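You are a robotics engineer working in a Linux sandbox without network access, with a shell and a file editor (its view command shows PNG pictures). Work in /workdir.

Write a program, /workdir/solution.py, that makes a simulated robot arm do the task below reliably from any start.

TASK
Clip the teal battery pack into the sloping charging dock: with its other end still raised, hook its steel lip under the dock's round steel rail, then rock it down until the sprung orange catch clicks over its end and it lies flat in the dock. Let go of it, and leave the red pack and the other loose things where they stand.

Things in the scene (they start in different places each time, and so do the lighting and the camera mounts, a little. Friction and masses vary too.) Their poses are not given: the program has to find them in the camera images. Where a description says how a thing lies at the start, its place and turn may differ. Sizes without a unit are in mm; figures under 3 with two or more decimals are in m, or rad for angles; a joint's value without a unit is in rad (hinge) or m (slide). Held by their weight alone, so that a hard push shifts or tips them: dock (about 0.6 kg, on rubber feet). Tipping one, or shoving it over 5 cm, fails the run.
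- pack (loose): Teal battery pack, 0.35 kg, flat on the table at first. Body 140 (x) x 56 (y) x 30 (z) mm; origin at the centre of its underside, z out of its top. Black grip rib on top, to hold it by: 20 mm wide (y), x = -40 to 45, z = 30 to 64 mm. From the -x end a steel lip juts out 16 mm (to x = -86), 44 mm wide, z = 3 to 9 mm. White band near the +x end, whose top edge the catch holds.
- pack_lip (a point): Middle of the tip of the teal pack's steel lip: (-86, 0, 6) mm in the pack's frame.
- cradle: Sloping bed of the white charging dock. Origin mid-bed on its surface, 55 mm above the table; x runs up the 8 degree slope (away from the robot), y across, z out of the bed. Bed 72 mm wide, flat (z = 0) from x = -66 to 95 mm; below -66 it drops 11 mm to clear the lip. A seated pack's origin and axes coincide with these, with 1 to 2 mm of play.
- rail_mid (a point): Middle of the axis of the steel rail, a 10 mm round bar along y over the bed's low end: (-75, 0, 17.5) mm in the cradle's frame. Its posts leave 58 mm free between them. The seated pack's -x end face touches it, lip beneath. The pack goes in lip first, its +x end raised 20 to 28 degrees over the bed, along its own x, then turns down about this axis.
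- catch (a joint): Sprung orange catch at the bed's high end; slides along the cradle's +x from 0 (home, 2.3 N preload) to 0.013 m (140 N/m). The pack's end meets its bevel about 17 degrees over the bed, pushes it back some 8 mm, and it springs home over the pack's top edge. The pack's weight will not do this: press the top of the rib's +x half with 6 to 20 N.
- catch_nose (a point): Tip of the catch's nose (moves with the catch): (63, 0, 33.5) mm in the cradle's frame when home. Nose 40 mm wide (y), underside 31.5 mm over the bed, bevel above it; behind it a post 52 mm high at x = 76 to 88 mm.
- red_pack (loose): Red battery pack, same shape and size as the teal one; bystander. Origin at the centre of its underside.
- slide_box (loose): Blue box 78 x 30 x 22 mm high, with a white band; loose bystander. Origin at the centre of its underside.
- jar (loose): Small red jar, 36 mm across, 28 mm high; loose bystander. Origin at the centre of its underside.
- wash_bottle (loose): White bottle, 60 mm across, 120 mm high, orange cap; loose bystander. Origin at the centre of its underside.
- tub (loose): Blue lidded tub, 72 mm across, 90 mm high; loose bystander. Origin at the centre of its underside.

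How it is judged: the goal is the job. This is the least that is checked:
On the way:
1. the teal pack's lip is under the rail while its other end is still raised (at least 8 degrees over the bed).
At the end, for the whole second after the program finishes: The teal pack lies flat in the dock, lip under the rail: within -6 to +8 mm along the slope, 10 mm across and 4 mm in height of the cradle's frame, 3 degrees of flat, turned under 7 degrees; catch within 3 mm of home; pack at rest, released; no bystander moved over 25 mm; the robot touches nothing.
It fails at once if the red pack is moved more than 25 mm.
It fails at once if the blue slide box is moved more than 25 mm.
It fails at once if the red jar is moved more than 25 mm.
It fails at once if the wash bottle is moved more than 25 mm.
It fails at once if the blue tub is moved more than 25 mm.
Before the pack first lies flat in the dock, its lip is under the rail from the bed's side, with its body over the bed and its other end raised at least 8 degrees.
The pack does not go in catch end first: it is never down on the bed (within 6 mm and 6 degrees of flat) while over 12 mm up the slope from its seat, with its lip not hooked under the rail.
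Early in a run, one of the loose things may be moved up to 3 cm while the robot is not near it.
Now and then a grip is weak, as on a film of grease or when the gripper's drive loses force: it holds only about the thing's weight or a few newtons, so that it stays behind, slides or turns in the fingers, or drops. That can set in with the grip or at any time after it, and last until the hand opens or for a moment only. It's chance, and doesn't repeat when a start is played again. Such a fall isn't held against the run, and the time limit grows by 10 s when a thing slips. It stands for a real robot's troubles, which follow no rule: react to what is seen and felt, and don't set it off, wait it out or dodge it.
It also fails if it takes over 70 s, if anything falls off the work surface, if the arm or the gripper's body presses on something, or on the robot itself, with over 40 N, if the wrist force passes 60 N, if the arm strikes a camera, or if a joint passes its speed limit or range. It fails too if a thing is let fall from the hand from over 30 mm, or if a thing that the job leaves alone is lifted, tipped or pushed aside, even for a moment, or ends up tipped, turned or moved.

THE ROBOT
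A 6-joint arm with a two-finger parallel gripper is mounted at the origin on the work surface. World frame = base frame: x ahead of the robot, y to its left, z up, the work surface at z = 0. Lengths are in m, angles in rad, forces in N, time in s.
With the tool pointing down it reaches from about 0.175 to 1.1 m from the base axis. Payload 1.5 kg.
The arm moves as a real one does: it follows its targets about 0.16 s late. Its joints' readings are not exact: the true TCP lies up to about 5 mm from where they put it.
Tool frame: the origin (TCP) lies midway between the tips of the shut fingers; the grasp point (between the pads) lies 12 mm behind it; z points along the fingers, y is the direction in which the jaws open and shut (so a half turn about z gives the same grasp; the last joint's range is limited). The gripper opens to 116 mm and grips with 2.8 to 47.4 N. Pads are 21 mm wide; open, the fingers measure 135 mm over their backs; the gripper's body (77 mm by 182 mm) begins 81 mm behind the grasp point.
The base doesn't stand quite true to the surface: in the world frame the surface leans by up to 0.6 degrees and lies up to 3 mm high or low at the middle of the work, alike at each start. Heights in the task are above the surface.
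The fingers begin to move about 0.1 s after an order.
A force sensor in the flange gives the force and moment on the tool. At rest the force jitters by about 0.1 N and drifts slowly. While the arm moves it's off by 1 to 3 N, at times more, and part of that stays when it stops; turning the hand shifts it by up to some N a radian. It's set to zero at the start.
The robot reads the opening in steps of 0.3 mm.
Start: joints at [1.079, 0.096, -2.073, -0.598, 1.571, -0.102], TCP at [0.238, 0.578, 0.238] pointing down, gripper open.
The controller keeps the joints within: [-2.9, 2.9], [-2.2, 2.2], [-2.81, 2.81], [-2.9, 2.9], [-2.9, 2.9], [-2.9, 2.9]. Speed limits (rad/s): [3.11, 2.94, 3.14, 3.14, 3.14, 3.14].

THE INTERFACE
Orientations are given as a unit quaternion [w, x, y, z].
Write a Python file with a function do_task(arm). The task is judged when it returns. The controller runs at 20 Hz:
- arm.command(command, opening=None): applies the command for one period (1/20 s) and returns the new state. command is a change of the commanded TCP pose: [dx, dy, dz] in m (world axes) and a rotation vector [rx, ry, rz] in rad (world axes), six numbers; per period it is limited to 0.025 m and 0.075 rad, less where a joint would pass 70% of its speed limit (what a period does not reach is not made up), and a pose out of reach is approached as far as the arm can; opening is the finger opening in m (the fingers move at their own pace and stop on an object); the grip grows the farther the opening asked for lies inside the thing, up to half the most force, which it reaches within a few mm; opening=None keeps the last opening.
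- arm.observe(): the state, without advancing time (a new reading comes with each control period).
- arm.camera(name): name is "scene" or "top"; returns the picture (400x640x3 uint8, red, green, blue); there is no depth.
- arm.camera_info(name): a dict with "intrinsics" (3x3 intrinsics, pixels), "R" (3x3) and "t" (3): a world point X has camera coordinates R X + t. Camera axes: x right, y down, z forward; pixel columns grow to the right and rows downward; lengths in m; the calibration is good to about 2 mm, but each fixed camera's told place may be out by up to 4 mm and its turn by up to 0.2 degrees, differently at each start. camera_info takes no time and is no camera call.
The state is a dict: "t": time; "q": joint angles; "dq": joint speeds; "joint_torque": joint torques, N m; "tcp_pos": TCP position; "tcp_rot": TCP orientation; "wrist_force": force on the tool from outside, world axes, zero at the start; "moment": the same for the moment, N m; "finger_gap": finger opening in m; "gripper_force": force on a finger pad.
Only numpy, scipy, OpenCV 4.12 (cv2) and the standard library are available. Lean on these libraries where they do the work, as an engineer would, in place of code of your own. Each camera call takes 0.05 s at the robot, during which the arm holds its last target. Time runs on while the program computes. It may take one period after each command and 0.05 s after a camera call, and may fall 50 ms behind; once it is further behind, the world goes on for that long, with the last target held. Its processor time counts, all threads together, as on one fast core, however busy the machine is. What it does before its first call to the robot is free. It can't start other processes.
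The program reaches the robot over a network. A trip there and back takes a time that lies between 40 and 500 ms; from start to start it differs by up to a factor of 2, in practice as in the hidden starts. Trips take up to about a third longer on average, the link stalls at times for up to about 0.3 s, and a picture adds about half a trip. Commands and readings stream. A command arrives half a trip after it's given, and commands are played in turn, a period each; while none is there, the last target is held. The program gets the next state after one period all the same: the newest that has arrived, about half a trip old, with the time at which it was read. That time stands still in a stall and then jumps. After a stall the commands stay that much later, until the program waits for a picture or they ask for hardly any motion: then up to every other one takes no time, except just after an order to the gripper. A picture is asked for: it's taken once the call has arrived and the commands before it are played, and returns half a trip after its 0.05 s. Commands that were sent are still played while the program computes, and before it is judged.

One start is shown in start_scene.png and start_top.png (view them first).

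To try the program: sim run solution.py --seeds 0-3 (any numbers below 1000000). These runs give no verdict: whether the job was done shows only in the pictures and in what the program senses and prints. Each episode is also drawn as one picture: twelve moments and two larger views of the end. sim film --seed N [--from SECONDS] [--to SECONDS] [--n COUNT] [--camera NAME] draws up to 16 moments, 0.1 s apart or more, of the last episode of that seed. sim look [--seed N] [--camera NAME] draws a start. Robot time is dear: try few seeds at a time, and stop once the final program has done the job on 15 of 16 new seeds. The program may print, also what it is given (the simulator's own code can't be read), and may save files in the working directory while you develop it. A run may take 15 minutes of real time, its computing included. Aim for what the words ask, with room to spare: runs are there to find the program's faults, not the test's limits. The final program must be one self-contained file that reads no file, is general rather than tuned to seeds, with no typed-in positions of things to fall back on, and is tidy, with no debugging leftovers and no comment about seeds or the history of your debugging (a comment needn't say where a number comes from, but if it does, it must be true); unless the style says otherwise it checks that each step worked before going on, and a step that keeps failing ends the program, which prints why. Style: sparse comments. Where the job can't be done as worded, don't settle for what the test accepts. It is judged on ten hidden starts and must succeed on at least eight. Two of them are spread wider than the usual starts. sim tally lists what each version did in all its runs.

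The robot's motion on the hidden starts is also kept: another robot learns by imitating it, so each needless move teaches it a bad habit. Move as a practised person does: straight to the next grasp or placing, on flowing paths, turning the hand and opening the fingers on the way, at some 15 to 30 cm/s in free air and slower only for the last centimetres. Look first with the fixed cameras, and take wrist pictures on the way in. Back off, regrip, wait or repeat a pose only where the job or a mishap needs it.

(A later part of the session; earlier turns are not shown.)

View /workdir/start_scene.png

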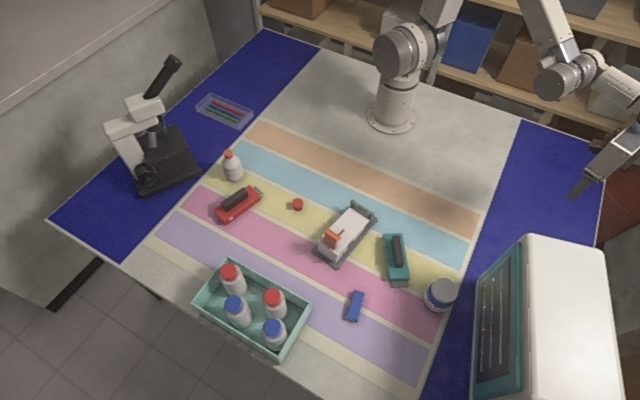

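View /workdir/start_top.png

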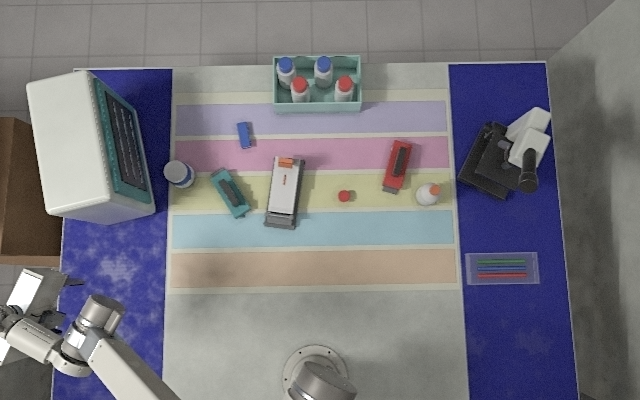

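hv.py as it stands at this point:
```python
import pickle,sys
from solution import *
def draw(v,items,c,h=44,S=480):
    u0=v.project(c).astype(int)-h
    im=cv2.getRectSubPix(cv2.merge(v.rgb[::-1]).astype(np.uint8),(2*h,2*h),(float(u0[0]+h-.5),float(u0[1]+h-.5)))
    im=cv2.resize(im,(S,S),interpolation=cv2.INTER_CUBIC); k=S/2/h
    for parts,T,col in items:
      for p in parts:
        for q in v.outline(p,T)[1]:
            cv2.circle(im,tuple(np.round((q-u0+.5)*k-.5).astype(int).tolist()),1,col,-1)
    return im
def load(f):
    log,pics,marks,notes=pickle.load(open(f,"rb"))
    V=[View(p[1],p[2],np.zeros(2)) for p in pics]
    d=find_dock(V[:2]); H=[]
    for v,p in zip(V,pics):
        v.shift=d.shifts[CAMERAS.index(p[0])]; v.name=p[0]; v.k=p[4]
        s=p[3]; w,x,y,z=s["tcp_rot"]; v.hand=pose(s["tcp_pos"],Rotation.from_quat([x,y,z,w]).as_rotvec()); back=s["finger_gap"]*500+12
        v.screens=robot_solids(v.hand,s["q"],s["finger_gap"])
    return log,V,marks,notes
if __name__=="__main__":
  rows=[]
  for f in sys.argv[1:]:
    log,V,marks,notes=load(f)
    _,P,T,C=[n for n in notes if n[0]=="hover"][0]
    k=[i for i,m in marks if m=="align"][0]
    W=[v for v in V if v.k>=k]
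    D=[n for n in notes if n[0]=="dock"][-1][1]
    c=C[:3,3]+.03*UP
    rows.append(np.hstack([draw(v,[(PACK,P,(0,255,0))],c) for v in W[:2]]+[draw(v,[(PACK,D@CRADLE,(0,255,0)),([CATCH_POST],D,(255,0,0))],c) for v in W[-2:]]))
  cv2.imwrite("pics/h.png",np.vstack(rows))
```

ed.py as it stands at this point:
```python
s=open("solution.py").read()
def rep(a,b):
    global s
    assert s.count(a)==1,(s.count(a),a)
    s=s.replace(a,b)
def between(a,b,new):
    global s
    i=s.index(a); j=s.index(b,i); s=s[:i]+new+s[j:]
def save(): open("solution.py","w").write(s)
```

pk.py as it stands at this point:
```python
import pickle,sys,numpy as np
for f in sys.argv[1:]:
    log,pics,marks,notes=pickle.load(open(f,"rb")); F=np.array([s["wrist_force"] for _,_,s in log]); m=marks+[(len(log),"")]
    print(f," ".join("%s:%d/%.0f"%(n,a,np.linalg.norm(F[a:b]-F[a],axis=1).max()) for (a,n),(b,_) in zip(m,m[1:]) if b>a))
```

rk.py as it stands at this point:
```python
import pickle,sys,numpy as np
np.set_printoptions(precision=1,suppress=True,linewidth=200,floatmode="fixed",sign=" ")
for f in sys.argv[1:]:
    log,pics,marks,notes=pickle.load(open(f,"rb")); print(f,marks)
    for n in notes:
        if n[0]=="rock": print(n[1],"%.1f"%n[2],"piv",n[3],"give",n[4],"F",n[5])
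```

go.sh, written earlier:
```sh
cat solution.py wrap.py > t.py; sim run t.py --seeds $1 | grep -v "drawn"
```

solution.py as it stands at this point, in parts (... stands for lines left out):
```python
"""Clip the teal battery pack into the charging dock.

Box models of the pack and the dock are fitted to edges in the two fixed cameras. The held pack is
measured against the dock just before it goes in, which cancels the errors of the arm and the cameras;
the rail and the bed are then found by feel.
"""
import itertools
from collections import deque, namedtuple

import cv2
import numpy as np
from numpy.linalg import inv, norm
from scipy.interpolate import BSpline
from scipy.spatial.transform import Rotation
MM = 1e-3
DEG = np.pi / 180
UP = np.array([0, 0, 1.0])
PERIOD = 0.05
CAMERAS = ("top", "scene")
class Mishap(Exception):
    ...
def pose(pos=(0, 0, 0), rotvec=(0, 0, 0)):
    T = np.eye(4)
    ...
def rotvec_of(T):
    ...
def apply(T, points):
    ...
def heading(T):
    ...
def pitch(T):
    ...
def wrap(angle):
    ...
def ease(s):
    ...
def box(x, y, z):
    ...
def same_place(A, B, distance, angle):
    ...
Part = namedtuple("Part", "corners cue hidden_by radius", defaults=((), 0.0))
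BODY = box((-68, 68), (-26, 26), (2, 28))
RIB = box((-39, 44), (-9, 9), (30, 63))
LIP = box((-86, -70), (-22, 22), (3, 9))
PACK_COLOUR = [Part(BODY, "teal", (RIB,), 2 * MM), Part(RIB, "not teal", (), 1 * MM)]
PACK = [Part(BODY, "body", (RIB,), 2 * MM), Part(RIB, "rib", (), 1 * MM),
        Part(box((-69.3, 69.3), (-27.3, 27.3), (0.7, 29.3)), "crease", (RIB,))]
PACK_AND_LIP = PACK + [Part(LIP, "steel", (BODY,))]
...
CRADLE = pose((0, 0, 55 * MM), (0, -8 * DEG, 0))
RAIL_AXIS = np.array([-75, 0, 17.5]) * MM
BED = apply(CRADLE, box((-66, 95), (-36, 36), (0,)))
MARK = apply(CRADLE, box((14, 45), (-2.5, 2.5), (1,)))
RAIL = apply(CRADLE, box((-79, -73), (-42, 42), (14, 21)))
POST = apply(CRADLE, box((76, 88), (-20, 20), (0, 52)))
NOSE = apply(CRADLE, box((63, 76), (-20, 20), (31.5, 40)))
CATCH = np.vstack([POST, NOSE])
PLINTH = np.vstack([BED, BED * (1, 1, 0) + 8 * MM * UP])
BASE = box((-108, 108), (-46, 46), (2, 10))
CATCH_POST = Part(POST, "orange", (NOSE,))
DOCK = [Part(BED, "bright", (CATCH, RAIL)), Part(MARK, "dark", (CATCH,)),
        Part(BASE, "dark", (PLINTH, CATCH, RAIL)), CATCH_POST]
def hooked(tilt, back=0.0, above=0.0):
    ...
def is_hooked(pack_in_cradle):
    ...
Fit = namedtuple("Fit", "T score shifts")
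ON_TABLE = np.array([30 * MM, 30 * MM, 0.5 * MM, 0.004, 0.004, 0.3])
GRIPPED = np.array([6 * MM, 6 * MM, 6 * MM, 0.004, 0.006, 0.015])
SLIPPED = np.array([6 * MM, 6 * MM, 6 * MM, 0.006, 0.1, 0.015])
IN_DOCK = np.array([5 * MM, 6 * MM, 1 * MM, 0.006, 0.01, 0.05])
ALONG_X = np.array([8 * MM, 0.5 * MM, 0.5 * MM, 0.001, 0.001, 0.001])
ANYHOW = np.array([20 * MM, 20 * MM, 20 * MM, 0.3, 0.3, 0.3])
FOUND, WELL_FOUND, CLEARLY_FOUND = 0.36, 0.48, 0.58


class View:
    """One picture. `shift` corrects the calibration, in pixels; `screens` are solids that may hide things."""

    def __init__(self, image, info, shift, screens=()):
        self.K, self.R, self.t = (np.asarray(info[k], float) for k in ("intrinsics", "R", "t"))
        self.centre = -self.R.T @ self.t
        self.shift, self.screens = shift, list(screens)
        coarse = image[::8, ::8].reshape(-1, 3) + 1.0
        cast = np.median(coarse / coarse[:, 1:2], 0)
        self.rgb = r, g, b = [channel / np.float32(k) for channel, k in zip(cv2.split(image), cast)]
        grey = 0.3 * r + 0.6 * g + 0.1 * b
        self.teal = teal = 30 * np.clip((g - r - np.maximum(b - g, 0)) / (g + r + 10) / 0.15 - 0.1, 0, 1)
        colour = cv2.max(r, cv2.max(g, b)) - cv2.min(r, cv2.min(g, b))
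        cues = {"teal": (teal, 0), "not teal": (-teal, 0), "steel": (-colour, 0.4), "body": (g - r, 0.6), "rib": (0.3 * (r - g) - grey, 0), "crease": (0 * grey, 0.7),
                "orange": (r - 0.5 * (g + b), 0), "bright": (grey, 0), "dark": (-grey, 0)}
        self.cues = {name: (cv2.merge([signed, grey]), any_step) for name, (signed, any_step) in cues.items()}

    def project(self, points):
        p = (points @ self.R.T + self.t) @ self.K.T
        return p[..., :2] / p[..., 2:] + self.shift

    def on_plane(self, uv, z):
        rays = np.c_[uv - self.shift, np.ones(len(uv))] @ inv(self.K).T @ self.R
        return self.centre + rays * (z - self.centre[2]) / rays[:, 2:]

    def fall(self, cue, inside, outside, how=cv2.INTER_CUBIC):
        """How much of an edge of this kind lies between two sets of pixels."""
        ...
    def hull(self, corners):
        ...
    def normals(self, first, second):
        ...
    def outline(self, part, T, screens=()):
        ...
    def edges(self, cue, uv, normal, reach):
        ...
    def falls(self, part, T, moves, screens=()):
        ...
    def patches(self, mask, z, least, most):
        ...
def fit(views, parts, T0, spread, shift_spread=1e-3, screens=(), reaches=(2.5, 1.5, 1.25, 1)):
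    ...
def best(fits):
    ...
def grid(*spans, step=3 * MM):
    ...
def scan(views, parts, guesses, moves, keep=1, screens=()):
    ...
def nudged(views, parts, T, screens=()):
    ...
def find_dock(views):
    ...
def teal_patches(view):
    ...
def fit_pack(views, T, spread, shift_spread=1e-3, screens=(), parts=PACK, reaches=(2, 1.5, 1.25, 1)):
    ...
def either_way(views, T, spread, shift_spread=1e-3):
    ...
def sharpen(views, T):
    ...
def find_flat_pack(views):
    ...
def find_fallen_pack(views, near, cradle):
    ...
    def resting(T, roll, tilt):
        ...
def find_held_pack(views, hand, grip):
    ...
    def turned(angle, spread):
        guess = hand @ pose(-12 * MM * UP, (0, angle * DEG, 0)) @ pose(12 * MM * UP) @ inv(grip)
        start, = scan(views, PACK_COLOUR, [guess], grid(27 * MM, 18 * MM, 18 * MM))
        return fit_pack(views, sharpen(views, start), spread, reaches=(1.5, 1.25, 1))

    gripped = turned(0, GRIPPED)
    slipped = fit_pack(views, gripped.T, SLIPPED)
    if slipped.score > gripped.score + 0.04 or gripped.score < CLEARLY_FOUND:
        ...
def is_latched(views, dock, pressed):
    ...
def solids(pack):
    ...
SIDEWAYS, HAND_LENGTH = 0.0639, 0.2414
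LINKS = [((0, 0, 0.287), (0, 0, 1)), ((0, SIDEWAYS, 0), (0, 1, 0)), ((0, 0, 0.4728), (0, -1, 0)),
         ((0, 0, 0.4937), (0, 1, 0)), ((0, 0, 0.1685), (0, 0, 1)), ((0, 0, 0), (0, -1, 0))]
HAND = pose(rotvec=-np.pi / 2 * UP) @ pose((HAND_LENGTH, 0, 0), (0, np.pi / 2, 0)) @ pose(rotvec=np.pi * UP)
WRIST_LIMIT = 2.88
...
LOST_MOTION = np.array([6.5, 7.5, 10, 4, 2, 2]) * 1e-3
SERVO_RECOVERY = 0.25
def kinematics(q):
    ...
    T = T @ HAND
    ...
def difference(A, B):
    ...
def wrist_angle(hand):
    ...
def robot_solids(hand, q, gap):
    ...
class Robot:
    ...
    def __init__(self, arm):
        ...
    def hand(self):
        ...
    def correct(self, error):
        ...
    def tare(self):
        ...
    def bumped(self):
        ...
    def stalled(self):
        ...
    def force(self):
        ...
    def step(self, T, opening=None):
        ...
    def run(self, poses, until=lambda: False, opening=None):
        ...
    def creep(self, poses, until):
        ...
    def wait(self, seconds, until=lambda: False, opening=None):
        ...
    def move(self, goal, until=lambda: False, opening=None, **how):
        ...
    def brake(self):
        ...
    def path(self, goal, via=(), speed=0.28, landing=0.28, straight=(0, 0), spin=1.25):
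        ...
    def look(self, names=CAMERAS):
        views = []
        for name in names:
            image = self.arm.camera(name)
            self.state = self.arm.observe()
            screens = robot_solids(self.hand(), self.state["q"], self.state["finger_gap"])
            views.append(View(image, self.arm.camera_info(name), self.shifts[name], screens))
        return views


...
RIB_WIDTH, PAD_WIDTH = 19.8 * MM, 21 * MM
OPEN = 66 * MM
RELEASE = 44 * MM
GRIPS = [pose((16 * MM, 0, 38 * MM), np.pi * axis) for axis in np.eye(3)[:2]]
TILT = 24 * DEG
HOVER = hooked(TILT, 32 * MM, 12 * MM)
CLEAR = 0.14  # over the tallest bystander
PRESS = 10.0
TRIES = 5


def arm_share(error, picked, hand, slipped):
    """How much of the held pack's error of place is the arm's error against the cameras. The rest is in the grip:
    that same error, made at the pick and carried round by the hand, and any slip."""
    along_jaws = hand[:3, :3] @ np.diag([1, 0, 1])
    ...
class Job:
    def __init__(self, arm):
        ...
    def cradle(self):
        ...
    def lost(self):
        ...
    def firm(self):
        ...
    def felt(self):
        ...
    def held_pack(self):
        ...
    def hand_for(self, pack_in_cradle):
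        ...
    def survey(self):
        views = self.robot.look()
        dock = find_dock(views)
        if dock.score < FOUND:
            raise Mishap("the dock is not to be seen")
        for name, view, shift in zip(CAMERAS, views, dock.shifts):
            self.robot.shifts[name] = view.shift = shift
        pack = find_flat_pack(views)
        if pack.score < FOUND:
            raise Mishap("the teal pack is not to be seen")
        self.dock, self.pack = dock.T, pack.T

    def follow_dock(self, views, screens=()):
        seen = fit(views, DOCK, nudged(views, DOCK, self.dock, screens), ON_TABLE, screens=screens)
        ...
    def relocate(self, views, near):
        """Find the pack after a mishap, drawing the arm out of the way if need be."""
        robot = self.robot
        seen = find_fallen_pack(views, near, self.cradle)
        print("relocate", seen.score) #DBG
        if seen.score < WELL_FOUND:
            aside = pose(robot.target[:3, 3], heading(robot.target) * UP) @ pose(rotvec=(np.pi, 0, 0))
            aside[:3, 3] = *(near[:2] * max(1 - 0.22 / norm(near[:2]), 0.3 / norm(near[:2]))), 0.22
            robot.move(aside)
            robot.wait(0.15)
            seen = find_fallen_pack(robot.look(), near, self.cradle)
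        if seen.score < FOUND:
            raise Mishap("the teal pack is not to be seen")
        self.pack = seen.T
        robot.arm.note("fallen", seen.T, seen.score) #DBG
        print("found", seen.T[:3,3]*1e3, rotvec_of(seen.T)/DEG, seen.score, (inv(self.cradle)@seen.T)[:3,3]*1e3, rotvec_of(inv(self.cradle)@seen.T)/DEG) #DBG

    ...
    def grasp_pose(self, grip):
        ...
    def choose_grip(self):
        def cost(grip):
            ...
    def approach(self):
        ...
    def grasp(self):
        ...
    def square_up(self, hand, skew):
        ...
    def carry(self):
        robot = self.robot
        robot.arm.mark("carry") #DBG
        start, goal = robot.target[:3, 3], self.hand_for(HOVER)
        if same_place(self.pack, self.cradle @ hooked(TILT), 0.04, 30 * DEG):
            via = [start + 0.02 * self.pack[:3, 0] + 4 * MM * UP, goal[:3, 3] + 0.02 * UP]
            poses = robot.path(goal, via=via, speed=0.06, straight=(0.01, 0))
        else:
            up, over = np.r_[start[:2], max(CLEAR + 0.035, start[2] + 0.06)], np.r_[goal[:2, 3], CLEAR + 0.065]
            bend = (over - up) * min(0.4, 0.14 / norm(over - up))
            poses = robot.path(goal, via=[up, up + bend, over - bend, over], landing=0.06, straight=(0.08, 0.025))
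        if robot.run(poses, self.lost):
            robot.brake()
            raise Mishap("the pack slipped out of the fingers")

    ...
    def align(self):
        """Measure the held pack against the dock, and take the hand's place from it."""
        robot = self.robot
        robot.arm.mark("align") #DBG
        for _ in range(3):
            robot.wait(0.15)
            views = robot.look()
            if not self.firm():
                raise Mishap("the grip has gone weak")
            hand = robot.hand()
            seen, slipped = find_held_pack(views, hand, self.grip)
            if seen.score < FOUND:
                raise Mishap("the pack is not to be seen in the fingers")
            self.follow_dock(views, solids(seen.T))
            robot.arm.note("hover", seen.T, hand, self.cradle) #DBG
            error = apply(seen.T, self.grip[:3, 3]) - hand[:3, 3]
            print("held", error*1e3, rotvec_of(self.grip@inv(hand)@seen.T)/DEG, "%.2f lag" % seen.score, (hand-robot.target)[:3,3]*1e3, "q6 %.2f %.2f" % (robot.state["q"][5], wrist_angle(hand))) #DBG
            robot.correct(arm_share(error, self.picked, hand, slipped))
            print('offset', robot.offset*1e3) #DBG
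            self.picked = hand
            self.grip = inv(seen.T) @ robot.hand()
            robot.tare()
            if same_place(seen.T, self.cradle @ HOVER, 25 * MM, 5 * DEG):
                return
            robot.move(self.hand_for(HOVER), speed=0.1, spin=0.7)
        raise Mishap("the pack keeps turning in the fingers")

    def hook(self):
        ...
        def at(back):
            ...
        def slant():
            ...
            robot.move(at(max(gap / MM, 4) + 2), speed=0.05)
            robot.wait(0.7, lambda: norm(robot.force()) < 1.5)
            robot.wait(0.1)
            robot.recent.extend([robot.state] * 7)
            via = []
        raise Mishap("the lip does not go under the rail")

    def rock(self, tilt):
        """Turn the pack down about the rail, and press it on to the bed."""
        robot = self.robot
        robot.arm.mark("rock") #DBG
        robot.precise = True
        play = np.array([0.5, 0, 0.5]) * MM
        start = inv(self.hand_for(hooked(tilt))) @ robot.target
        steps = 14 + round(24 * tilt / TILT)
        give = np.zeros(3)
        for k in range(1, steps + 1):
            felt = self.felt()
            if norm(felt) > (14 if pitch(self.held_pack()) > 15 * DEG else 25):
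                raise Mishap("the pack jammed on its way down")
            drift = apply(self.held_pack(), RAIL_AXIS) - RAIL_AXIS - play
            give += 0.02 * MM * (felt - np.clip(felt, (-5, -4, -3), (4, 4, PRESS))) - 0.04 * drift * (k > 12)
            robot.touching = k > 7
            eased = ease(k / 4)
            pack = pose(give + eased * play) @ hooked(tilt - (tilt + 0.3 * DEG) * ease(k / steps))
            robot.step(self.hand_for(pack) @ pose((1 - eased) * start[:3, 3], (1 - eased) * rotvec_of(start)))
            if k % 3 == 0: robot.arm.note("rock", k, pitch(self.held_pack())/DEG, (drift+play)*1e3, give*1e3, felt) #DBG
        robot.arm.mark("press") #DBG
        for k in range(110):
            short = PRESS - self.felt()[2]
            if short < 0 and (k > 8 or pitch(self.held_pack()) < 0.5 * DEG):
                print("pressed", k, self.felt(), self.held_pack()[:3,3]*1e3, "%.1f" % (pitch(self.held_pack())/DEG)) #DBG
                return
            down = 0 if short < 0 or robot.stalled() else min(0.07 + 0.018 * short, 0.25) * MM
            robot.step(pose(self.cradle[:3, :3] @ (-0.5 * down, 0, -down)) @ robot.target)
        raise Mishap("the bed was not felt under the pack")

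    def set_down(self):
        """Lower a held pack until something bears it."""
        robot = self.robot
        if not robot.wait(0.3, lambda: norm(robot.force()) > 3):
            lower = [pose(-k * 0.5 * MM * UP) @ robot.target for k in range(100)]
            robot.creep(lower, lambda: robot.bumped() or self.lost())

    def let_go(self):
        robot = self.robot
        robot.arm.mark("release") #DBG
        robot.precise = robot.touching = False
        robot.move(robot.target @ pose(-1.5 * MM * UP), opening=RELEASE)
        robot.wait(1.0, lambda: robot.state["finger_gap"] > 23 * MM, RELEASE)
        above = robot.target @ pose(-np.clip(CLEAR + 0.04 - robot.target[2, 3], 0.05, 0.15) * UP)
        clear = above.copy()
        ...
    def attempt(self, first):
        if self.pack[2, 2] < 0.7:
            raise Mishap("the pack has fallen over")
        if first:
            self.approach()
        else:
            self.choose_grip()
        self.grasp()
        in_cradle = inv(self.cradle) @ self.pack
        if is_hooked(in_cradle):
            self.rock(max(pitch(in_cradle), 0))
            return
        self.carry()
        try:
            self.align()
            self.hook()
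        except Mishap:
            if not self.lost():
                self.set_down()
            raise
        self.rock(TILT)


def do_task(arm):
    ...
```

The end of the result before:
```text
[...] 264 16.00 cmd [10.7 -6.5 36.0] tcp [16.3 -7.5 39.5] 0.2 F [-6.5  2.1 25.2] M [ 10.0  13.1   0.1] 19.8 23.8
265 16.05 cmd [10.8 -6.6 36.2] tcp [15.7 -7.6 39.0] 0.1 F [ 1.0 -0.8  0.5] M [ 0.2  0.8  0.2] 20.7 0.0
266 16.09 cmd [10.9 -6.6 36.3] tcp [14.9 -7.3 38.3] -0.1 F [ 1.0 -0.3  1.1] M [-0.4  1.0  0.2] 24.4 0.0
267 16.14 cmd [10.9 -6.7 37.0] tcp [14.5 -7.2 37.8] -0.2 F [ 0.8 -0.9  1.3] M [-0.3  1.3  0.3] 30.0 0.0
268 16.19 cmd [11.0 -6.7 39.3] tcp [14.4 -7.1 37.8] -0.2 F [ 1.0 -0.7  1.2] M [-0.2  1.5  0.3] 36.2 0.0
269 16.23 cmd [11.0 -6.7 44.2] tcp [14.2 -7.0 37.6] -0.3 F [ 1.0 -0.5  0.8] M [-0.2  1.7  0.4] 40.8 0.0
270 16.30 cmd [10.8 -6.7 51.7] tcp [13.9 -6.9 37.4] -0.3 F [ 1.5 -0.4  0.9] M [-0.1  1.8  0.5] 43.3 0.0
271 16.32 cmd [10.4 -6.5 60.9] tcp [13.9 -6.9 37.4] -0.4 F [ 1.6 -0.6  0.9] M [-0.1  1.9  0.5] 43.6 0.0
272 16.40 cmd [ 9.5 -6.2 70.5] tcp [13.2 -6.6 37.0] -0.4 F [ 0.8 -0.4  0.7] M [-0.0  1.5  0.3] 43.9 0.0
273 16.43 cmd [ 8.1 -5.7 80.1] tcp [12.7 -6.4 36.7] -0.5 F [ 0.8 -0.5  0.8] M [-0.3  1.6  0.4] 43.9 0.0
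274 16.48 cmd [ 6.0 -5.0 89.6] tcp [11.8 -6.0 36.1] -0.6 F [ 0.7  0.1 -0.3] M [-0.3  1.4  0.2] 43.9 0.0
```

```bash
cd /workdir && cp solution.py dev0.py && cat > ht.py <<'E'
import hv,glob,copy,time
from solution import *
import solution
np.set_printoptions(precision=1,suppress=True,linewidth=200,floatmode="fixed",sign=" ")
for f in sorted(glob.glob("logs/146[6-9]*")+glob.glob("logs/14[78]*")):
    log,V,marks,notes=hv.load(f)
    if not any(m=="align" for _,m in marks): continue
    k=[i for i,m in marks if m=="align"][0]; W=[v for v in V if v.k>=k][:2]
    _,P,hand,C=[n for n in notes if n[0]=="hover"][0]
    a=fit_pack(W,P,GRIPPED,reaches=(1.5,1.25,1))
    U=[copy.copy(v) for v in W]
    for v in U: v.shift=v.shift+v.project(v.hand[:3,3])-v.project(W[1].hand[:3,3])
    t=time.process_time()
    b=fit_pack(U,sharpen(U,P),GRIPPED,reaches=(1.5,1.25,1)); t1=time.process_time()
    T,=scan(U,PACK_COLOUR+PACK,[P],grid(6*MM,6*MM,6*MM,step=1.0*MM))
    c=fit_pack(U,T,GRIPPED,reaches=(1.5,1.25,1))
    d=best(fit_pack(U,pose(m)@P,GRIPPED,reaches=(1.5,1.25,1)) for m in grid(4*MM,4*MM,4*MM,step=4*MM))
    e=best(fit_pack(U,pose(m)@P,GRIPPED,0.7,reaches=(2.5,1.5,1.25,1)) for m in grid(0,4*MM,0,step=4*MM))
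    print(f[5:],*["%.2f %s"%(x.score,(inv(C)@x.T-inv(C)@P)[:3,3]*1e3) for x in (a,b,c,d,e)],(e.shifts-[v.shift for v in U]).ravel(),"%.2f"%(t1-t))
E
python ht.py
```

```text
14678_17172.pkl 0.69 [ 0.0 -0.4 -0.4] 0.72 [ 0.0 -0.5 -0.5] 0.72 [ 0.0 -0.5 -0.5] 0.73 [ 0.1  0.0  0.1] 0.76 [ 0.2  0.4 -0.2] [-0.3  0.1 -0.3 -0.1] 0.02
14691_18117.pkl 0.73 [-0.1  0.1  0.1] 0.76 [ 0.0 -1.1 -1.1] 0.76 [ 0.0 -1.1 -1.0] 0.76 [ 0.1 -1.2 -1.2] 0.77 [ 0.2 -1.1 -0.9] [-0.1  0.1 -0.2  0.0] 0.03
14692_18118.pkl 0.67 [-0.1 -0.3 -0.5] 0.69 [ 0.2  0.8  0.9] 0.69 [ 0.2  0.8  0.9] 0.73 [ 4.2  4.0  7.4] 0.80 [ 0.7  2.7  1.7] [-0.6  0.3 -0.6 -0.2] 0.02
14693_18114.pkl 0.65 [-0.1  0.4  0.2] 0.67 [-0.3  1.3  0.1] 0.67 [-0.3  1.3  0.0] 0.68 [-0.4  1.4 -0.3] 0.67 [-0.3  1.8 -0.2] [ 0.1  0.0  0.0  0.0] 0.02
14696_18242.pkl 0.67 [-0.1  0.0  0.0] 0.69 [ 0.6 -0.0  0.9] 0.69 [ 0.6 -0.1  1.1] 0.69 [ 0.6 -0.1  0.9] 0.72 [ 0.3  0.1  0.5] [ 0.2 -0.1  0.4  0.0] 0.02
14794_21933.pkl 0.62 [ 0.0  0.1  0.2] 0.66 [ 0.0 -0.9 -0.2] 0.66 [ 0.0 -1.0 -0.4] 0.66 [ 0.2 -1.1 -0.3] 0.70 [ 0.1 -1.2 -0.4] [-0.3  0.1 -0.2  0.0] 0.02
14807_22751.pkl 0.58 [-0.0 -0.0 -0.0] 0.60 [ 0.5 -3.1 -2.5] 0.59 [ 0.6 -3.0 -2.5] 0.60 [ 6.6 -3.0  0.2] 0.73 [ 2.1 -4.3 -3.4] [-0.6  0.4 -0.8  0.1] 0.03
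14808_22749.pkl 0.76 [ 0.1  0.1  0.1] 0.77 [-0.8 -0.8 -1.0] 0.77 [-0.8 -0.8 -1.1] 0.78 [-0.7 -0.7 -0.9] 0.80 [-0.4 -0.6 -0.8] [-0.1  0.2 -0.3  0.1] 0.03
14808_22752.pkl 0.73 [ 0.1  0.2  0.2] 0.74 [-0.4 -0.5 -0.7] 0.74 [-0.4 -0.5 -0.7] 0.75 [-0.3 -0.5 -0.6] 0.76 [-0.1 -0.9 -0.9] [-0.2  0.1 -0.1  0.0] 0.02
14813_22753.pkl 0.59 [ 0.1 -0.1  0.2] 0.61 [ 0.5  0.5  1.2] 0.61 [ 0.2  0.5  0.5] 0.61 [ 0.3  0.5  1.1] 0.61 [ 0.4  0.2  0.7] [-0.0 -0.0  0.1  0.0] 0.02
14819_24100.pkl 0.52 [ 0.2 -0.4 -0.4] 0.59 [ 0.8 -2.2 -2.4] 0.59 [ 0.8 -2.1 -2.3] 0.60 [ 0.8 -3.1 -3.4] 0.67 [ 1.2  0.2 -1.0] [-0.5  0.3 -0.8 -0.0] 0.02
14820_24275.pkl 0.60 [-0.0  0.0 -0.1] 0.61 [ 0.3 -0.0  0.3] 0.60 [ 0.3 -0.0  0.3] 0.60 [ 0.3 -0.1  0.4] 0.66 [ 0.4 -0.2 -0.3] [-0.4  0.1 -0.3 -0.0] 0.02
14822_24300.pkl 0.72 [-0.0  0.1  0.0] 0.74 [ 0.8  0.7  1.7] 0.75 [ 0.7  0.6  1.7] 0.75 [ 0.7  0.7  1.8] 0.75 [ 0.4  0.8  1.2] [ 0.1 -0.1 -0.0 -0.1] 0.03
```

```bash
cd /workdir && cat > e1.py <<'E'
from ed import *
rep("import itertools\n","import copy\nimport itertools\n")
rep('''        return fit_pack(views, sharpen(views, start), spread, reaches=(1.5, 1.25, 1))

    gripped = turned(0, GRIPPED)
    slipped = fit_pack(views, gripped.T, SLIPPED)
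''','''        return fit_pack(views, sharpen(views, start), spread, 0.7, reaches=(2.5, 2, 1.5, 1.25, 1))

    views = [view.following(hand) for view in views]
    gripped = turned(0, GRIPPED)
    slipped = fit_pack(views, gripped.T, SLIPPED, 0.7)
''')
rep('''    def __init__(self, image, info, shift, screens=()):''','''    def __init__(self, image, info, shift, screens=(), hand=None):''')
rep('''self.shift, self.screens = shift, list(screens)''','''self.shift, self.screens, self.hand = shift, list(screens), hand''')
rep('''    def on_plane(self''','''    def following(self, hand):
        """This view for things that the hand has since carried to a nearby pose."""
        view = copy.copy(self)
        view.shift = self.shift + self.project(self.hand[:3, 3]) - self.project(hand[:3, 3])
        return view

    def on_plane(self''')
rep("self.shifts[name], screens))","self.shifts[name], screens, self.hand()))")
rep('''        cues = {"teal": (teal, 0), "not teal": (-teal, 0), "steel": (-colour, 0.4), "body": (g - r, 0.6), "rib": (0.3 * (r - g) - grey, 0), "crease": (0 * grey, 0.7),
''','''        cues = {"teal": (teal, 0), "not teal": (-teal, 0), "steel": (-colour, 0.4), "body": (g - r, 0.6),
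                "rib": (0.3 * (r - g) - grey, 0), "crease": (0 * grey, 0.7),
''')
save()
E
python e1.py; cat > ht.py <<'E'
import hv,glob,copy,time
from solution import *
np.set_printoptions(precision=1,suppress=True,linewidth=200,floatmode="fixed",sign=" ")
for f in sorted(glob.glob("logs/146[6-9]*")+glob.glob("logs/14[78]*")):
    log,V,marks,notes=hv.load(f)
    if not any(m=="align" for _,m in marks): continue
    k=[i for i,m in marks if m=="align"][0]; W=[v for v in V if v.k>=k][:2]
    _,P,hand,C=[n for n in notes if n[0]=="hover"][0]
    g=min(GRIPS,key=lambda g:norm(rotvec_of(inv(P@g)@W[1].hand)))
    t=time.process_time()
    x,s=find_held_pack(W,W[1].hand,g)
    print(f[5:],"%.2f %s"%(x.score,(inv(C)@x.T-inv(C)@P)[:3,3]*1e3),s,rotvec_of(inv(P)@x.T)/DEG,"%.2f"%(time.process_time()-t))
E
python ht.py
```

```text
  held scores 0.75 0.76 [ 0.0  0.1 -0.1]
14678_17172.pkl 0.75 [-0.0  0.1 -0.6] False [-0.0  0.0 -0.1] 0.07
  held scores 0.77 0.77 [ 0.0 -0.0  0.1]
14691_18117.pkl 0.77 [ 0.1 -1.6 -2.2] False [ 0.0 -0.1 -0.2] 0.07
  held scores 0.79 0.80 [ 0.0  0.9 -0.4]
14692_18118.pkl 0.79 [ 0.8  2.7  2.5] False [-0.0  0.0  0.0] 0.06
  held scores 0.66 0.67 [-0.0  1.4 -0.2]
14693_18114.pkl 0.66 [-0.4  1.2 -0.3] False [ 0.0  0.0  0.3] 0.06
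  held scores 0.72 0.72 [ 0.0  1.7 -0.0]
14696_18242.pkl 0.72 [ 0.5  0.3  0.7] False [ 0.0  0.0 -0.3] 0.06
  held scores 0.70 0.70 [-0.0 -0.2 -0.4]
14794_21933.pkl 0.70 [-0.2 -1.8 -1.8] False [-0.0 -0.0 -0.6] 0.06
  held scores 0.73 0.74 [ 0.0  0.6 -0.1]
14807_22751.pkl 0.73 [ 2.1 -4.5 -4.0] False [ 0.0  0.0 -0.0] 0.07
  held scores 0.79 0.80 [ 0.0 -0.7 -0.1]
14808_22749.pkl 0.79 [-0.9 -1.3 -1.8] False [ 0.0 -0.1 -0.1] 0.06
  held scores 0.74 0.76 [ 0.0 -1.1  0.0]
14808_22752.pkl 0.74 [-0.3 -1.3 -2.0] False [-0.0 -0.0 -0.1] 0.06
  held scores 0.61 0.61 [ 0.0 -0.2  0.1]
14813_22753.pkl 0.61 [ 0.3  0.4  0.6] False [ 0.0 -0.0  0.2] 0.06
  held scores 0.68 0.68 [ 0.0 -0.5  0.3]
14819_24100.pkl 0.68 [ 1.2 -0.0 -1.3] False [-0.0 -0.1  0.2] 0.06
  held scores 0.65 0.67 [-0.0 -0.1  0.2]
14820_24275.pkl 0.65 [ 0.6  0.1  0.2] False [ 0.0  0.0  0.2] 0.06
  held scores 0.75 0.74 [ 0.0 -0.2 -0.0]
14822_24300.pkl 0.75 [ 0.8  0.6  2.0] False [ 0.0 -0.0  0.1] 0.06
```

```bash
cd /workdir && cat > e2.py <<'E'
from ed import *
between("    def rock(self, tilt):","    def set_down(self):",'''    def rock(self, tilt):
        """Turn the pack down about the rail to just over the bed, giving way to what is felt."""
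        robot = self.robot
        robot.arm.mark("rock") #DBG
        robot.precise = True
        start = inv(self.hand_for(hooked(tilt))) @ robot.target
        steps = 14 + round(22 * tilt / TILT)
        give = np.zeros(3)
        for k in range(1, steps + 1):
            felt = self.felt()
            if norm(felt) > (14 if pitch(self.held_pack()) > 15 * DEG else 25):
                raise Mishap("the pack jammed on its way down")
            drift = apply(self.held_pack(), RAIL_AXIS) - RAIL_AXIS - PLAY
            give += 0.02 * MM * (felt - np.clip(felt, (-5, -4, -3), (4, 4, PRESS))) - 0.04 * drift * (k > 12)
            robot.touching = k > 7
            eased = ease(k / 4)
            pivot = give + eased * PLAY - ease((k - 6) / 8) * SWING_LAG
            pack = pose(pivot) @ hooked(tilt + (NEARLY_FLAT - tilt) * ease(k / steps))
            robot.step(self.hand_for(pack) @ pose((1 - eased) * start[:3, 3], (1 - eased) * rotvec_of(start)))
            if k % 3 == 0: robot.arm.note("rock", k, pitch(self.held_pack())/DEG, (drift+PLAY)*1e3, give*1e3, felt) #DBG
        self.press(pivot)

    def press(self, pivot):
        """Go on slowly, past the catch's click, until the bed bears the pack."""
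        robot = self.robot
        robot.arm.mark("press") #DBG
        lever = self.grip[0, 3] - RAIL_AXIS[0]
        height = NEARLY_FLAT * lever
        for k in range(130):
            short = PRESS - self.felt()[2]
            if short < (0 if pitch(self.held_pack()) < 1.2 * DEG else -7):
                print("pressed", k, self.felt(), self.held_pack()[:3,3]*1e3, "%.1f" % (pitch(self.held_pack())/DEG)) #DBG
                return
            down = 0 if robot.stalled() else np.clip(0.07 + 0.012 * short, 0.07, 0.2) * MM
            height -= down
            pivot = pivot - (0.3 * down, 0, 0)
            robot.step(self.hand_for(pose(pivot + min(height, 0) * UP) @ hooked(max(height, 0) / lever)))
        raise Mishap("the bed was not felt under the pack")

''')
rep('''PRESS = 10.0
''','''NEARLY_FLAT = 1.6 * DEG
PLAY = np.array([0.5, 0, 0.5]) * MM
SWING_LAG = np.array([1.3, 0, 0.7]) * MM  # the arm trails the wrist, which would draw the pack off the rail
PRESS = 10.0
''')
rep('''            poses = robot.path(goal, via=via, speed=0.06, straight=(0.01, 0))
        else:
            up, over = np.r_[start[:2], max(CLEAR + 0.035, start[2] + 0.06)], np.r_[goal[:2, 3], CLEAR + 0.065]
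            bend = (over - up) * min(0.4, 0.14 / norm(over - up))
            poses = robot.path(goal, via=[up, up + bend, over - bend, over], landing=0.06, straight=(0.08, 0.025))
        if robot.run(poses, self.lost):
''','''            if robot.move(goal, lambda: norm(robot.force()) > 14, via=via, speed=0.06, straight=(0.01, 0)):
                raise Mishap("the pack is caught in the dock")
            return
        up, over = np.r_[start[:2], max(CLEAR + 0.035, start[2] + 0.06)], np.r_[goal[:2, 3], CLEAR + 0.065]
        bend = (over - up) * min(0.4, 0.14 / norm(over - up))
        if robot.move(goal, self.lost, via=[up, up + bend, over - bend, over], landing=0.06, straight=(0.08, 0.025)):
''')
rep('''        if self.pack[2, 2] < 0.7:
            raise Mishap("the pack has fallen over")
        if first:''','''        if first:''')
rep('''            raise Mishap("the teal pack is not to be seen")
        self.pack = seen.T
''','''            raise Mishap("the teal pack is not to be seen")
        if seen.T[2, 2] < 0.7:
            raise Mishap("the pack has fallen on its side, where its rib cannot be gripped")
        self.pack = seen.T
''')
rep("            robot.wait(0.15)\n            views = robot.look()\n            if not self.firm()","            robot.wait(0.2)\n            views = robot.look()\n            if not self.firm()")
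save()
E
python e2.py; ./go.sh 9-11; python pk.py $(ls -t logs/*|head -3); python rk.py $(ls -t logs/*|head -3)
```

View /workdir/start_top.png

```text
logs/14822_24300.pkl approach:0/4 grasp:88/1 close:109/4 carry:123/8 align:190/1 hook:193/2 rock:244/9 press:282/10 release:290/13
logs/14820_24275.pkl approach:0/3 grasp:81/3 close:101/3 carry:112/12 align:171/1 hook:174/2 rock:233/17 press:271/7 release:280/11
logs/14819_24100.pkl approach:0/4 grasp:55/2 close:75/4 carry:86/10 align:127/1 hook:130/3 rock:189/7 press:227/13 release:235/20
logs/14822_24300.pkl [(0, 'approach'), (88, 'grasp'), (109, 'close'), (123, 'carry'), (190, 'align'), (193, 'hook'), (244, 'rock'), (282, 'press'), (290, 'release')]
3 24.2 piv [-0.4  0.6  0.4] give [ 0.0  0.0  0.0] F [ 2.9 -0.4  1.6]
6 24.3 piv [-0.8  0.7  0.3] give [ 0.0  0.0  0.0] F [ 3.5 -0.4  1.9]
9 23.8 piv [-1.3  1.0  0.2] give [ 0.0  0.0  0.0] F [ 3.3 -0.2  2.3]
12 22.5 piv [-0.5  1.2  0.6] give [ 0.0  0.0  0.0] F [ 0.2  0.8 -0.2]
15 21.0 piv [ 0.7  1.0  1.3] give [ 0.0 -0.1 -0.1] F [ 0.1  0.1 -0.1]
18 18.8 piv [ 1.4  0.9  1.6] give [-0.1 -0.2 -0.2] F [-0.3 -0.1  1.0]
21 16.1 piv [ 1.3  0.9  1.7] give [-0.2 -0.4 -0.3] F [-2.8  0.5  3.0]
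24 13.4 piv [ 1.1  0.8  1.6] give [-0.2 -0.5 -0.5] F [-2.4  0.6  1.7]
27 11.0 piv [ 1.8  0.9  2.0] give [-0.4 -0.5 -0.6] F [-3.3 -0.7  7.0]
30 7.9 piv [ 1.6  1.0  1.9] give [-0.5 -0.7 -0.8] F [ 1.2  2.1  5.4]
33 5.5 piv [ 2.3  0.9  2.0] give [-0.7 -0.8 -1.0] F [-0.1  0.9  5.4]
36 3.3 piv [ 2.5  0.9  2.0] give [-1.0 -0.9 -1.2] F [-0.1  0.7  6.2]
logs/14820_24275.pkl [(0, 'approach'), (81, 'grasp'), (101, 'close'), (112, 'carry'), (171, 'align'), (174, 'hook'), (233, 'rock'), (271, 'press'), (280, 'release')]
3 24.3 piv [-0.3  0.3  0.4] give [ 0.0  0.0  0.0] F [ 3.5 -0.1  0.8]
6 24.3 piv [-0.6  0.2  0.4] give [ 0.0  0.0  0.0] F [ 5.0  0.1  2.6]
9 24.2 piv [-0.7  0.2  0.4] give [ 0.1  0.0  0.0] F [ 4.9  0.4  3.4]
12 23.0 piv [-0.4 -0.5  0.0] give [ 0.1  0.0  0.0] F [ 1.4  0.2  0.3]
15 21.4 piv [-0.1 -0.1  0.4] give [ 0.2  0.0  0.0] F [-0.1 -0.9  0.6]
18 19.9 piv [ 0.2  0.2  0.7] give [ 0.2  0.0  0.0] F [-0.8 -0.4 -0.5]
21 17.2 piv [ 0.1  0.3  0.7] give [ 0.3 -0.0 -0.0] F [-3.2 -0.1  3.5]
24 14.5 piv [ 0.2  0.3  0.9] give [ 0.3 -0.0 -0.0] F [-2.7 -0.8  4.3]
27 11.8 piv [ 1.4  0.2  1.7] give [ 0.3 -0.1 -0.1] F [-3.8  0.1  7.9]
30 9.3 piv [ 2.0 -0.1  2.2] give [ 0.0 -0.1 -0.3] F [-3.1 -1.2  2.0]
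33 6.3 piv [ 2.1 -0.1  1.9] give [-0.1 -0.1 -0.4] F [-0.7 -1.0  7.6]
36 4.0 piv [ 2.5 -0.1  2.0] give [-0.4 -0.0 -0.6] F [-1.0 -0.5  7.7]
logs/14819_24100.pkl [(0, 'approach'), (55, 'grasp'), (75, 'close'), (86, 'carry'), (127, 'align'), (130, 'hook'), (189, 'rock'), (227, 'press'), (235, 'release')]
3 24.2 piv [-1.0  0.2  0.2] give [ 0.0  0.0  0.0] F [ 3.1  0.4  2.3]
6 24.2 piv [-1.2  0.2  0.1] give [ 0.0  0.0  0.0] F [ 3.5  0.2  2.6]
9 23.9 piv [-1.3  0.0  0.1] give [ 0.0  0.0  0.0] F [ 3.4  1.1  2.1]
12 22.8 piv [-1.0 -0.2 -0.0] give [ 0.0  0.0  0.0] F [-0.3  0.3 -0.5]
15 21.4 piv [ 0.6 -0.2  1.1] give [ 0.0  0.0 -0.0] F [-0.5 -0.2  0.2]
18 19.5 piv [ 1.2 -0.2  1.4] give [-0.0  0.0 -0.1] F [-1.0 -0.1  0.3]
21 17.0 piv [ 0.8 -0.1  1.4] give [-0.1  0.1 -0.3] F [-3.6 -1.0  3.2]
24 14.3 piv [ 1.0 -0.0  1.5] give [-0.1  0.1 -0.4] F [-2.7 -0.6  3.9]
27 11.5 piv [ 1.2 -0.1  1.6] give [-0.2  0.1 -0.5] F [ 0.1 -0.9  1.3]
30 10.5 piv [ 1.4 -0.1  1.6] give [-0.3  0.1 -0.6] F [-0.3 -1.6  1.4]
33 6.4 piv [ 1.4 -0.1  1.6] give [-0.4  0.1 -0.8] F [-0.3 -1.6  1.4]
36 5.1 piv [ 1.8  0.0  1.6] give [-0.6  0.1 -0.9] F [-1.1 -0.6  1.2]
bash: ./go.sh: Permission denied
```

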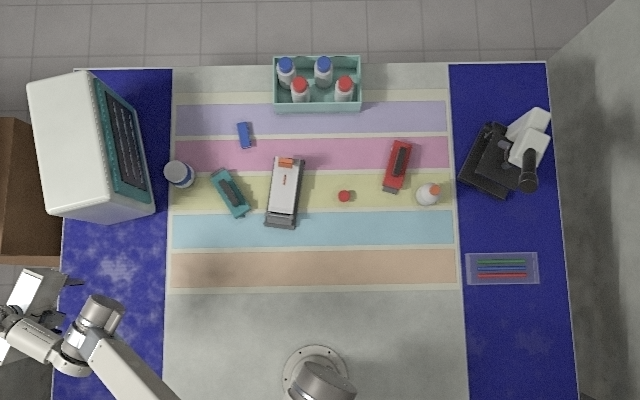

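```bash
cd /workdir && sh go.sh 9-11; python pk.py $(ls -t logs/*|head -3); python rk.py $(ls -t logs/*|head -3)
```

```text
seed 9: ran (24.95 s, 1.48 s of it while the program computed)
  peaks (forces smoothed over 0.04 s; joint_speed as a share of its limit): {'wrist_N': 25.38, 'joint_speed': 0.33}
  printed:
    pack [ 17.81 -16.1   -0.  ] 1.6 0.62
    pack [-0.39 -0.26 -0.  ] -0.8 0.65
    dock [-0.18 -0.07 -0.02] 0.1 0.66
    skew 0.0 q6 -0.12
      held scores 0.77 0.77 [ 0.01 -0.53 -0.12]
    dock [-0.48  0.16 -0.01] -0.4 0.60
    held [7.1  5.13 3.74] [ 0.   -0.13 -0.39] 0.77 lag [-0.03  0.76  0.67] q6 2.15 2.15
    offset [4.01 4.71 1.58]
    touch 0.4 0.8 [ 0.93 -0.92  0.63] 34
      again [ 4.57 -0.24  1.31] 16
    Attempt 1: the pack jammed on its way down.
    dock [-1.27  1.07  0.11] -0.1 0.58
    final [-0.22  4.61 -0.01] [0.01 0.02 1.21] 0.08 [0.55 0.67] catch 2.5 0.58
    relocate 0.7250508749318871
    found [ 415.62 -287.05   76.78] [  2.07 -26.96   8.05] 0.7250508749318871 [ 3.   -3.27 21.49] [  0.31 -19.     0.51]
    skew 0.0 q6 2.11
    pressed 38 [ 5.29 -0.44 11.3 ] [ 1.82 -1.02 -0.1 ] 0.1
    dock [2.43 1.   0.1 ] -0.4 0.61
    final [ 0.03 -2.67 -0.22] [-0.02 -0.06  0.34] 0.68 [0.38 0.24] catch -0.3 0.60
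    The pack is latched in the dock.
    logs/15073_30049.pkl
seed 10: ran (18.73 s, 0.72 s of it while the program computed)
  peaks (forces smoothed over 0.04 s; joint_speed as a share of its limit): {'wrist_N': 21.65, 'joint_speed': 0.45}
  printed:
    pack [ 0.62 -0.66 -0.  ] 0.1 0.64
    dock [-15.33   7.46   0.02] 0.5 0.67
    skew 0.0 q6 1.16
      held scores 0.73 0.74 [ 0.03  0.77 -0.16]
    dock [-0.13  0.81  0.  ] -0.2 0.59
    held [5.26 3.53 3.98] [0.02 0.07 0.13] 0.73 lag [0.14 0.64 0.95] q6 -0.67 -0.67
    offset [1.22 4.22 1.58]
    touch 1.1 0.4 [1.48 1.08 0.03] 1
    pressed 27 [ 3.24  0.75 10.84] [1.12 0.11 0.08] 0.6
    dock [ 0.75  0.5  -0.01] -0.3 0.62
    final [ 0.3  -1.51  0.22] [-0.01  0.03 -0.56] 0.64 [0.36 0.22] catch 0.7 0.34
    The pack is latched in the dock.
    logs/15067_30047.pkl
seed 11: ran (19.98 s, 0.8 s of it while the program computed)
  peaks (forces smoothed over 0.04 s; joint_speed as a share of its limit): {'wrist_N': 9.49, 'joint_speed': 0.35}
  printed:
    pack [ -8.14 -20.06   0.  ] 0.7 0.57
    pack [-0.39  0.28 -0.  ] -0.2 0.58
    dock [-0.15 -0.11  0.02] 0.4 0.64
    skew 0.0 q6 -1.32
      held scores 0.60 0.59 [-0.   -0.21  0.04]
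    dock [ 0.04 -0.31 -0.06] 0.3 0.60
    held [-6.08  3.3  -6.59] [-0.   -0.01  0.03] 0.60 lag [0.14 0.32 0.88] q6 0.81 0.81
    offset [-1.08  2.12 -5.92]
    touch -0.5 0.5 [ 1.18 -0.24  0.81] 35
      again [ 2.22 -1.58  0.57] 14
    pressed 20 [ 7.21 -1.59 11.51] [1.33 0.01 0.33] 1.2
    dock [ 0.54  1.04 -0.01] -0.1 0.53
    final [ 0.43 -0.13  0.09] [0.05 0.05 0.04] 0.56 [0.35 0.31] catch 1.7 0.28
    The pack is latched in the dock.
    logs/15068_30046.pkl
3 run
logs/15073_30049.pkl approach:0/4 grasp:58/2 close:78/6 carry:88/10 align:157/1 hook:161/7 rock:216/22 release:236/11 grasp:261/2 close:279/3 rock:290/7 press:321/6 release:359/17
logs/15068_30046.pkl approach:0/2 grasp:70/2 close:91/2 carry:101/10 align:168/1 hook:172/3 rock:221/7 press:257/8 release:277/10
logs/15067_30047.pkl approach:0/3 grasp:75/3 close:95/2 carry:106/8 align:153/2 hook:157/3 rock:200/8 press:236/10 release:263/13
logs/15073_30049.pkl [(0, 'approach'), (58, 'grasp'), (78, 'close'), (88, 'carry'), (157, 'align'), (161, 'hook'), (216, 'rock'), (236, 'release'), (261, 'grasp'), (279, 'close'), (290, 'rock'), (321, 'press'), (359, 'release')]
3 24.1 piv [-1.8  0.1  0.0] give [ 0.0  0.0  0.0] F [ 3.3 -1.3  3.2]
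6 24.0 piv [-2.1  0.2 -0.2] give [ 0.0  0.0  0.0] F [ 3.6 -1.0  2.9]
9 23.3 piv [-3.0  0.1 -0.3] give [ 0.0  0.0  0.0] F [ 1.9 -0.5  0.9]
12 22.8 piv [-1.4  0.2  0.4] give [ 0.0  0.0  0.0] F [-1.1  0.0 -0.3]
15 20.8 piv [ 0.4 -0.3  1.6] give [ 0.1  0.0 -0.1] F [-1.2 -0.4 -0.3]
18 19.3 piv [ 1.3 -0.9  2.3] give [ 0.0  0.1 -0.3] F [-4.1 -0.9  3.1]
3 18.9 piv [ 1.5 -3.4 -4.0] give [ 0.0  0.0  0.0] F [-2.5  2.1  4.0]
6 18.9 piv [ 1.6 -3.4 -4.2] give [ 0.0  0.0  0.0] F [-2.5  1.7  5.4]
9 18.4 piv [ 0.9 -2.7 -2.1] give [ 0.0  0.0 -0.0] F [-3.1 -0.1 -3.3]
12 17.3 piv [ 0.6 -0.7  1.4] give [ 0.0  0.0 -0.0] F [-4.0 -2.3 -1.6]
15 15.6 piv [ 0.5  0.3  1.7] give [-0.0 -0.0 -0.1] F [-2.5 -1.0 -0.2]
18 13.7 piv [ 0.7 -0.4  1.7] give [-0.0 -0.0 -0.3] F [-3.8  0.9  0.6]
21 11.3 piv [ 1.2 -1.3  2.2] give [-0.1  0.1 -0.5] F [-4.8  1.4  4.2]
24 8.8 piv [ 0.9 -1.3  1.3] give [-0.2  0.3 -0.6] F [-2.0 -0.6  2.5]
27 6.5 piv [ 1.5 -1.4  0.6] give [-0.3  0.4 -0.7] F [ 0.9  0.3  5.1]
30 4.4 piv [ 1.9 -1.4  0.1] give [-0.4  0.6 -0.6] F [ 2.9 -0.6  5.3]
logs/15068_30046.pkl [(0, 'approach'), (70, 'grasp'), (91, 'close'), (101, 'carry'), (168, 'align'), (172, 'hook'), (221, 'rock'), (257, 'press'), (277, 'release')]
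3 24.1 piv [-1.8  0.3 -0.4] give [ 0.0  0.0  0.0] F [ 1.8 -2.0  1.3]
6 24.1 piv [-1.8  0.4 -0.3] give [ 0.0  0.0  0.0] F [ 1.7 -1.8  1.5]
9 23.5 piv [-2.1  0.8 -0.2] give [ 0.0  0.0  0.0] F [ 0.6 -1.1 -0.0]
12 22.6 piv [-0.3  1.2  1.0] give [ 0.0  0.0  0.0] F [-0.4 -1.0  0.9]
15 21.0 piv [ 1.6  2.1  2.2] give [-0.1 -0.2 -0.2] F [-0.2  0.3  1.1]
18 18.7 piv [ 2.0  1.9  2.3] give [-0.2 -0.5 -0.4] F [-0.5 -0.7  1.3]
21 16.3 piv [ 1.9  1.9  2.2] give [-0.4 -0.7 -0.6] F [-2.3 -1.1  3.7]
24 13.7 piv [ 1.7  1.8  2.2] give [-0.6 -0.9 -0.8] F [-3.5  0.1  5.3]
27 10.9 piv [ 2.2  1.7  2.3] give [-0.7 -1.1 -1.0] F [-1.5 -0.8  4.3]
30 8.4 piv [ 2.1  1.2  1.9] give [-0.9 -1.3 -1.2] F [ 0.3  0.5  2.8]
33 7.5 piv [ 2.3  1.0  1.7] give [-1.1 -1.4 -1.3] F [ 1.6 -0.3  3.4]
36 4.3 piv [ 2.7  0.9  1.5] give [-1.3 -1.5 -1.4] F [ 3.5 -0.0  4.3]
logs/15067_30047.pkl [(0, 'approach'), (75, 'grasp'), (95, 'close'), (106, 'carry'), (153, 'align'), (157, 'hook'), (200, 'rock'), (236, 'press'), (263, 'release')]
3 24.2 piv [-0.3  0.5  0.4] give [ 0.0  0.0  0.0] F [ 2.3  1.1  1.3]
6 24.2 piv [-0.6  0.2  0.3] give [ 0.0  0.0  0.0] F [ 2.8  0.7  2.0]
9 23.5 piv [-1.1 -0.2  0.3] give [ 0.0  0.0  0.0] F [ 1.3  0.9  1.4]
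12 22.3 piv [-0.3 -0.2  0.7] give [ 0.0  0.0  0.0] F [-0.2  0.6  0.2]
15 20.6 piv [ 1.2 -0.5  1.6] give [-0.0  0.1 -0.1] F [-0.5 -0.5  0.2]
18 20.1 piv [ 1.5 -0.6  1.8] give [-0.1  0.1 -0.3] F [-0.2  0.1  0.5]
21 16.6 piv [ 1.2 -0.5  1.8] give [-0.2  0.2 -0.4] F [-3.5  0.0  2.5]
24 14.9 piv [ 1.8 -0.7  2.1] give [-0.4  0.3 -0.6] F [-2.5 -0.4  2.2]
27 12.4 piv [ 1.8 -0.7  1.8] give [-0.6  0.4 -0.8] F [-4.1  1.4  7.3]
30 9.6 piv [ 1.9 -0.6  1.7] give [-0.7  0.4 -0.9] F [-0.6 -0.4  1.9]
33 7.1 piv [ 2.0 -0.5  1.6] give [-0.9  0.5 -1.0] F [ 0.3  0.0  1.7]
36 5.0 piv [ 2.1 -0.4  1.4] give [-1.1  0.5 -1.1] F [ 1.3 -0.1  2.4]
```

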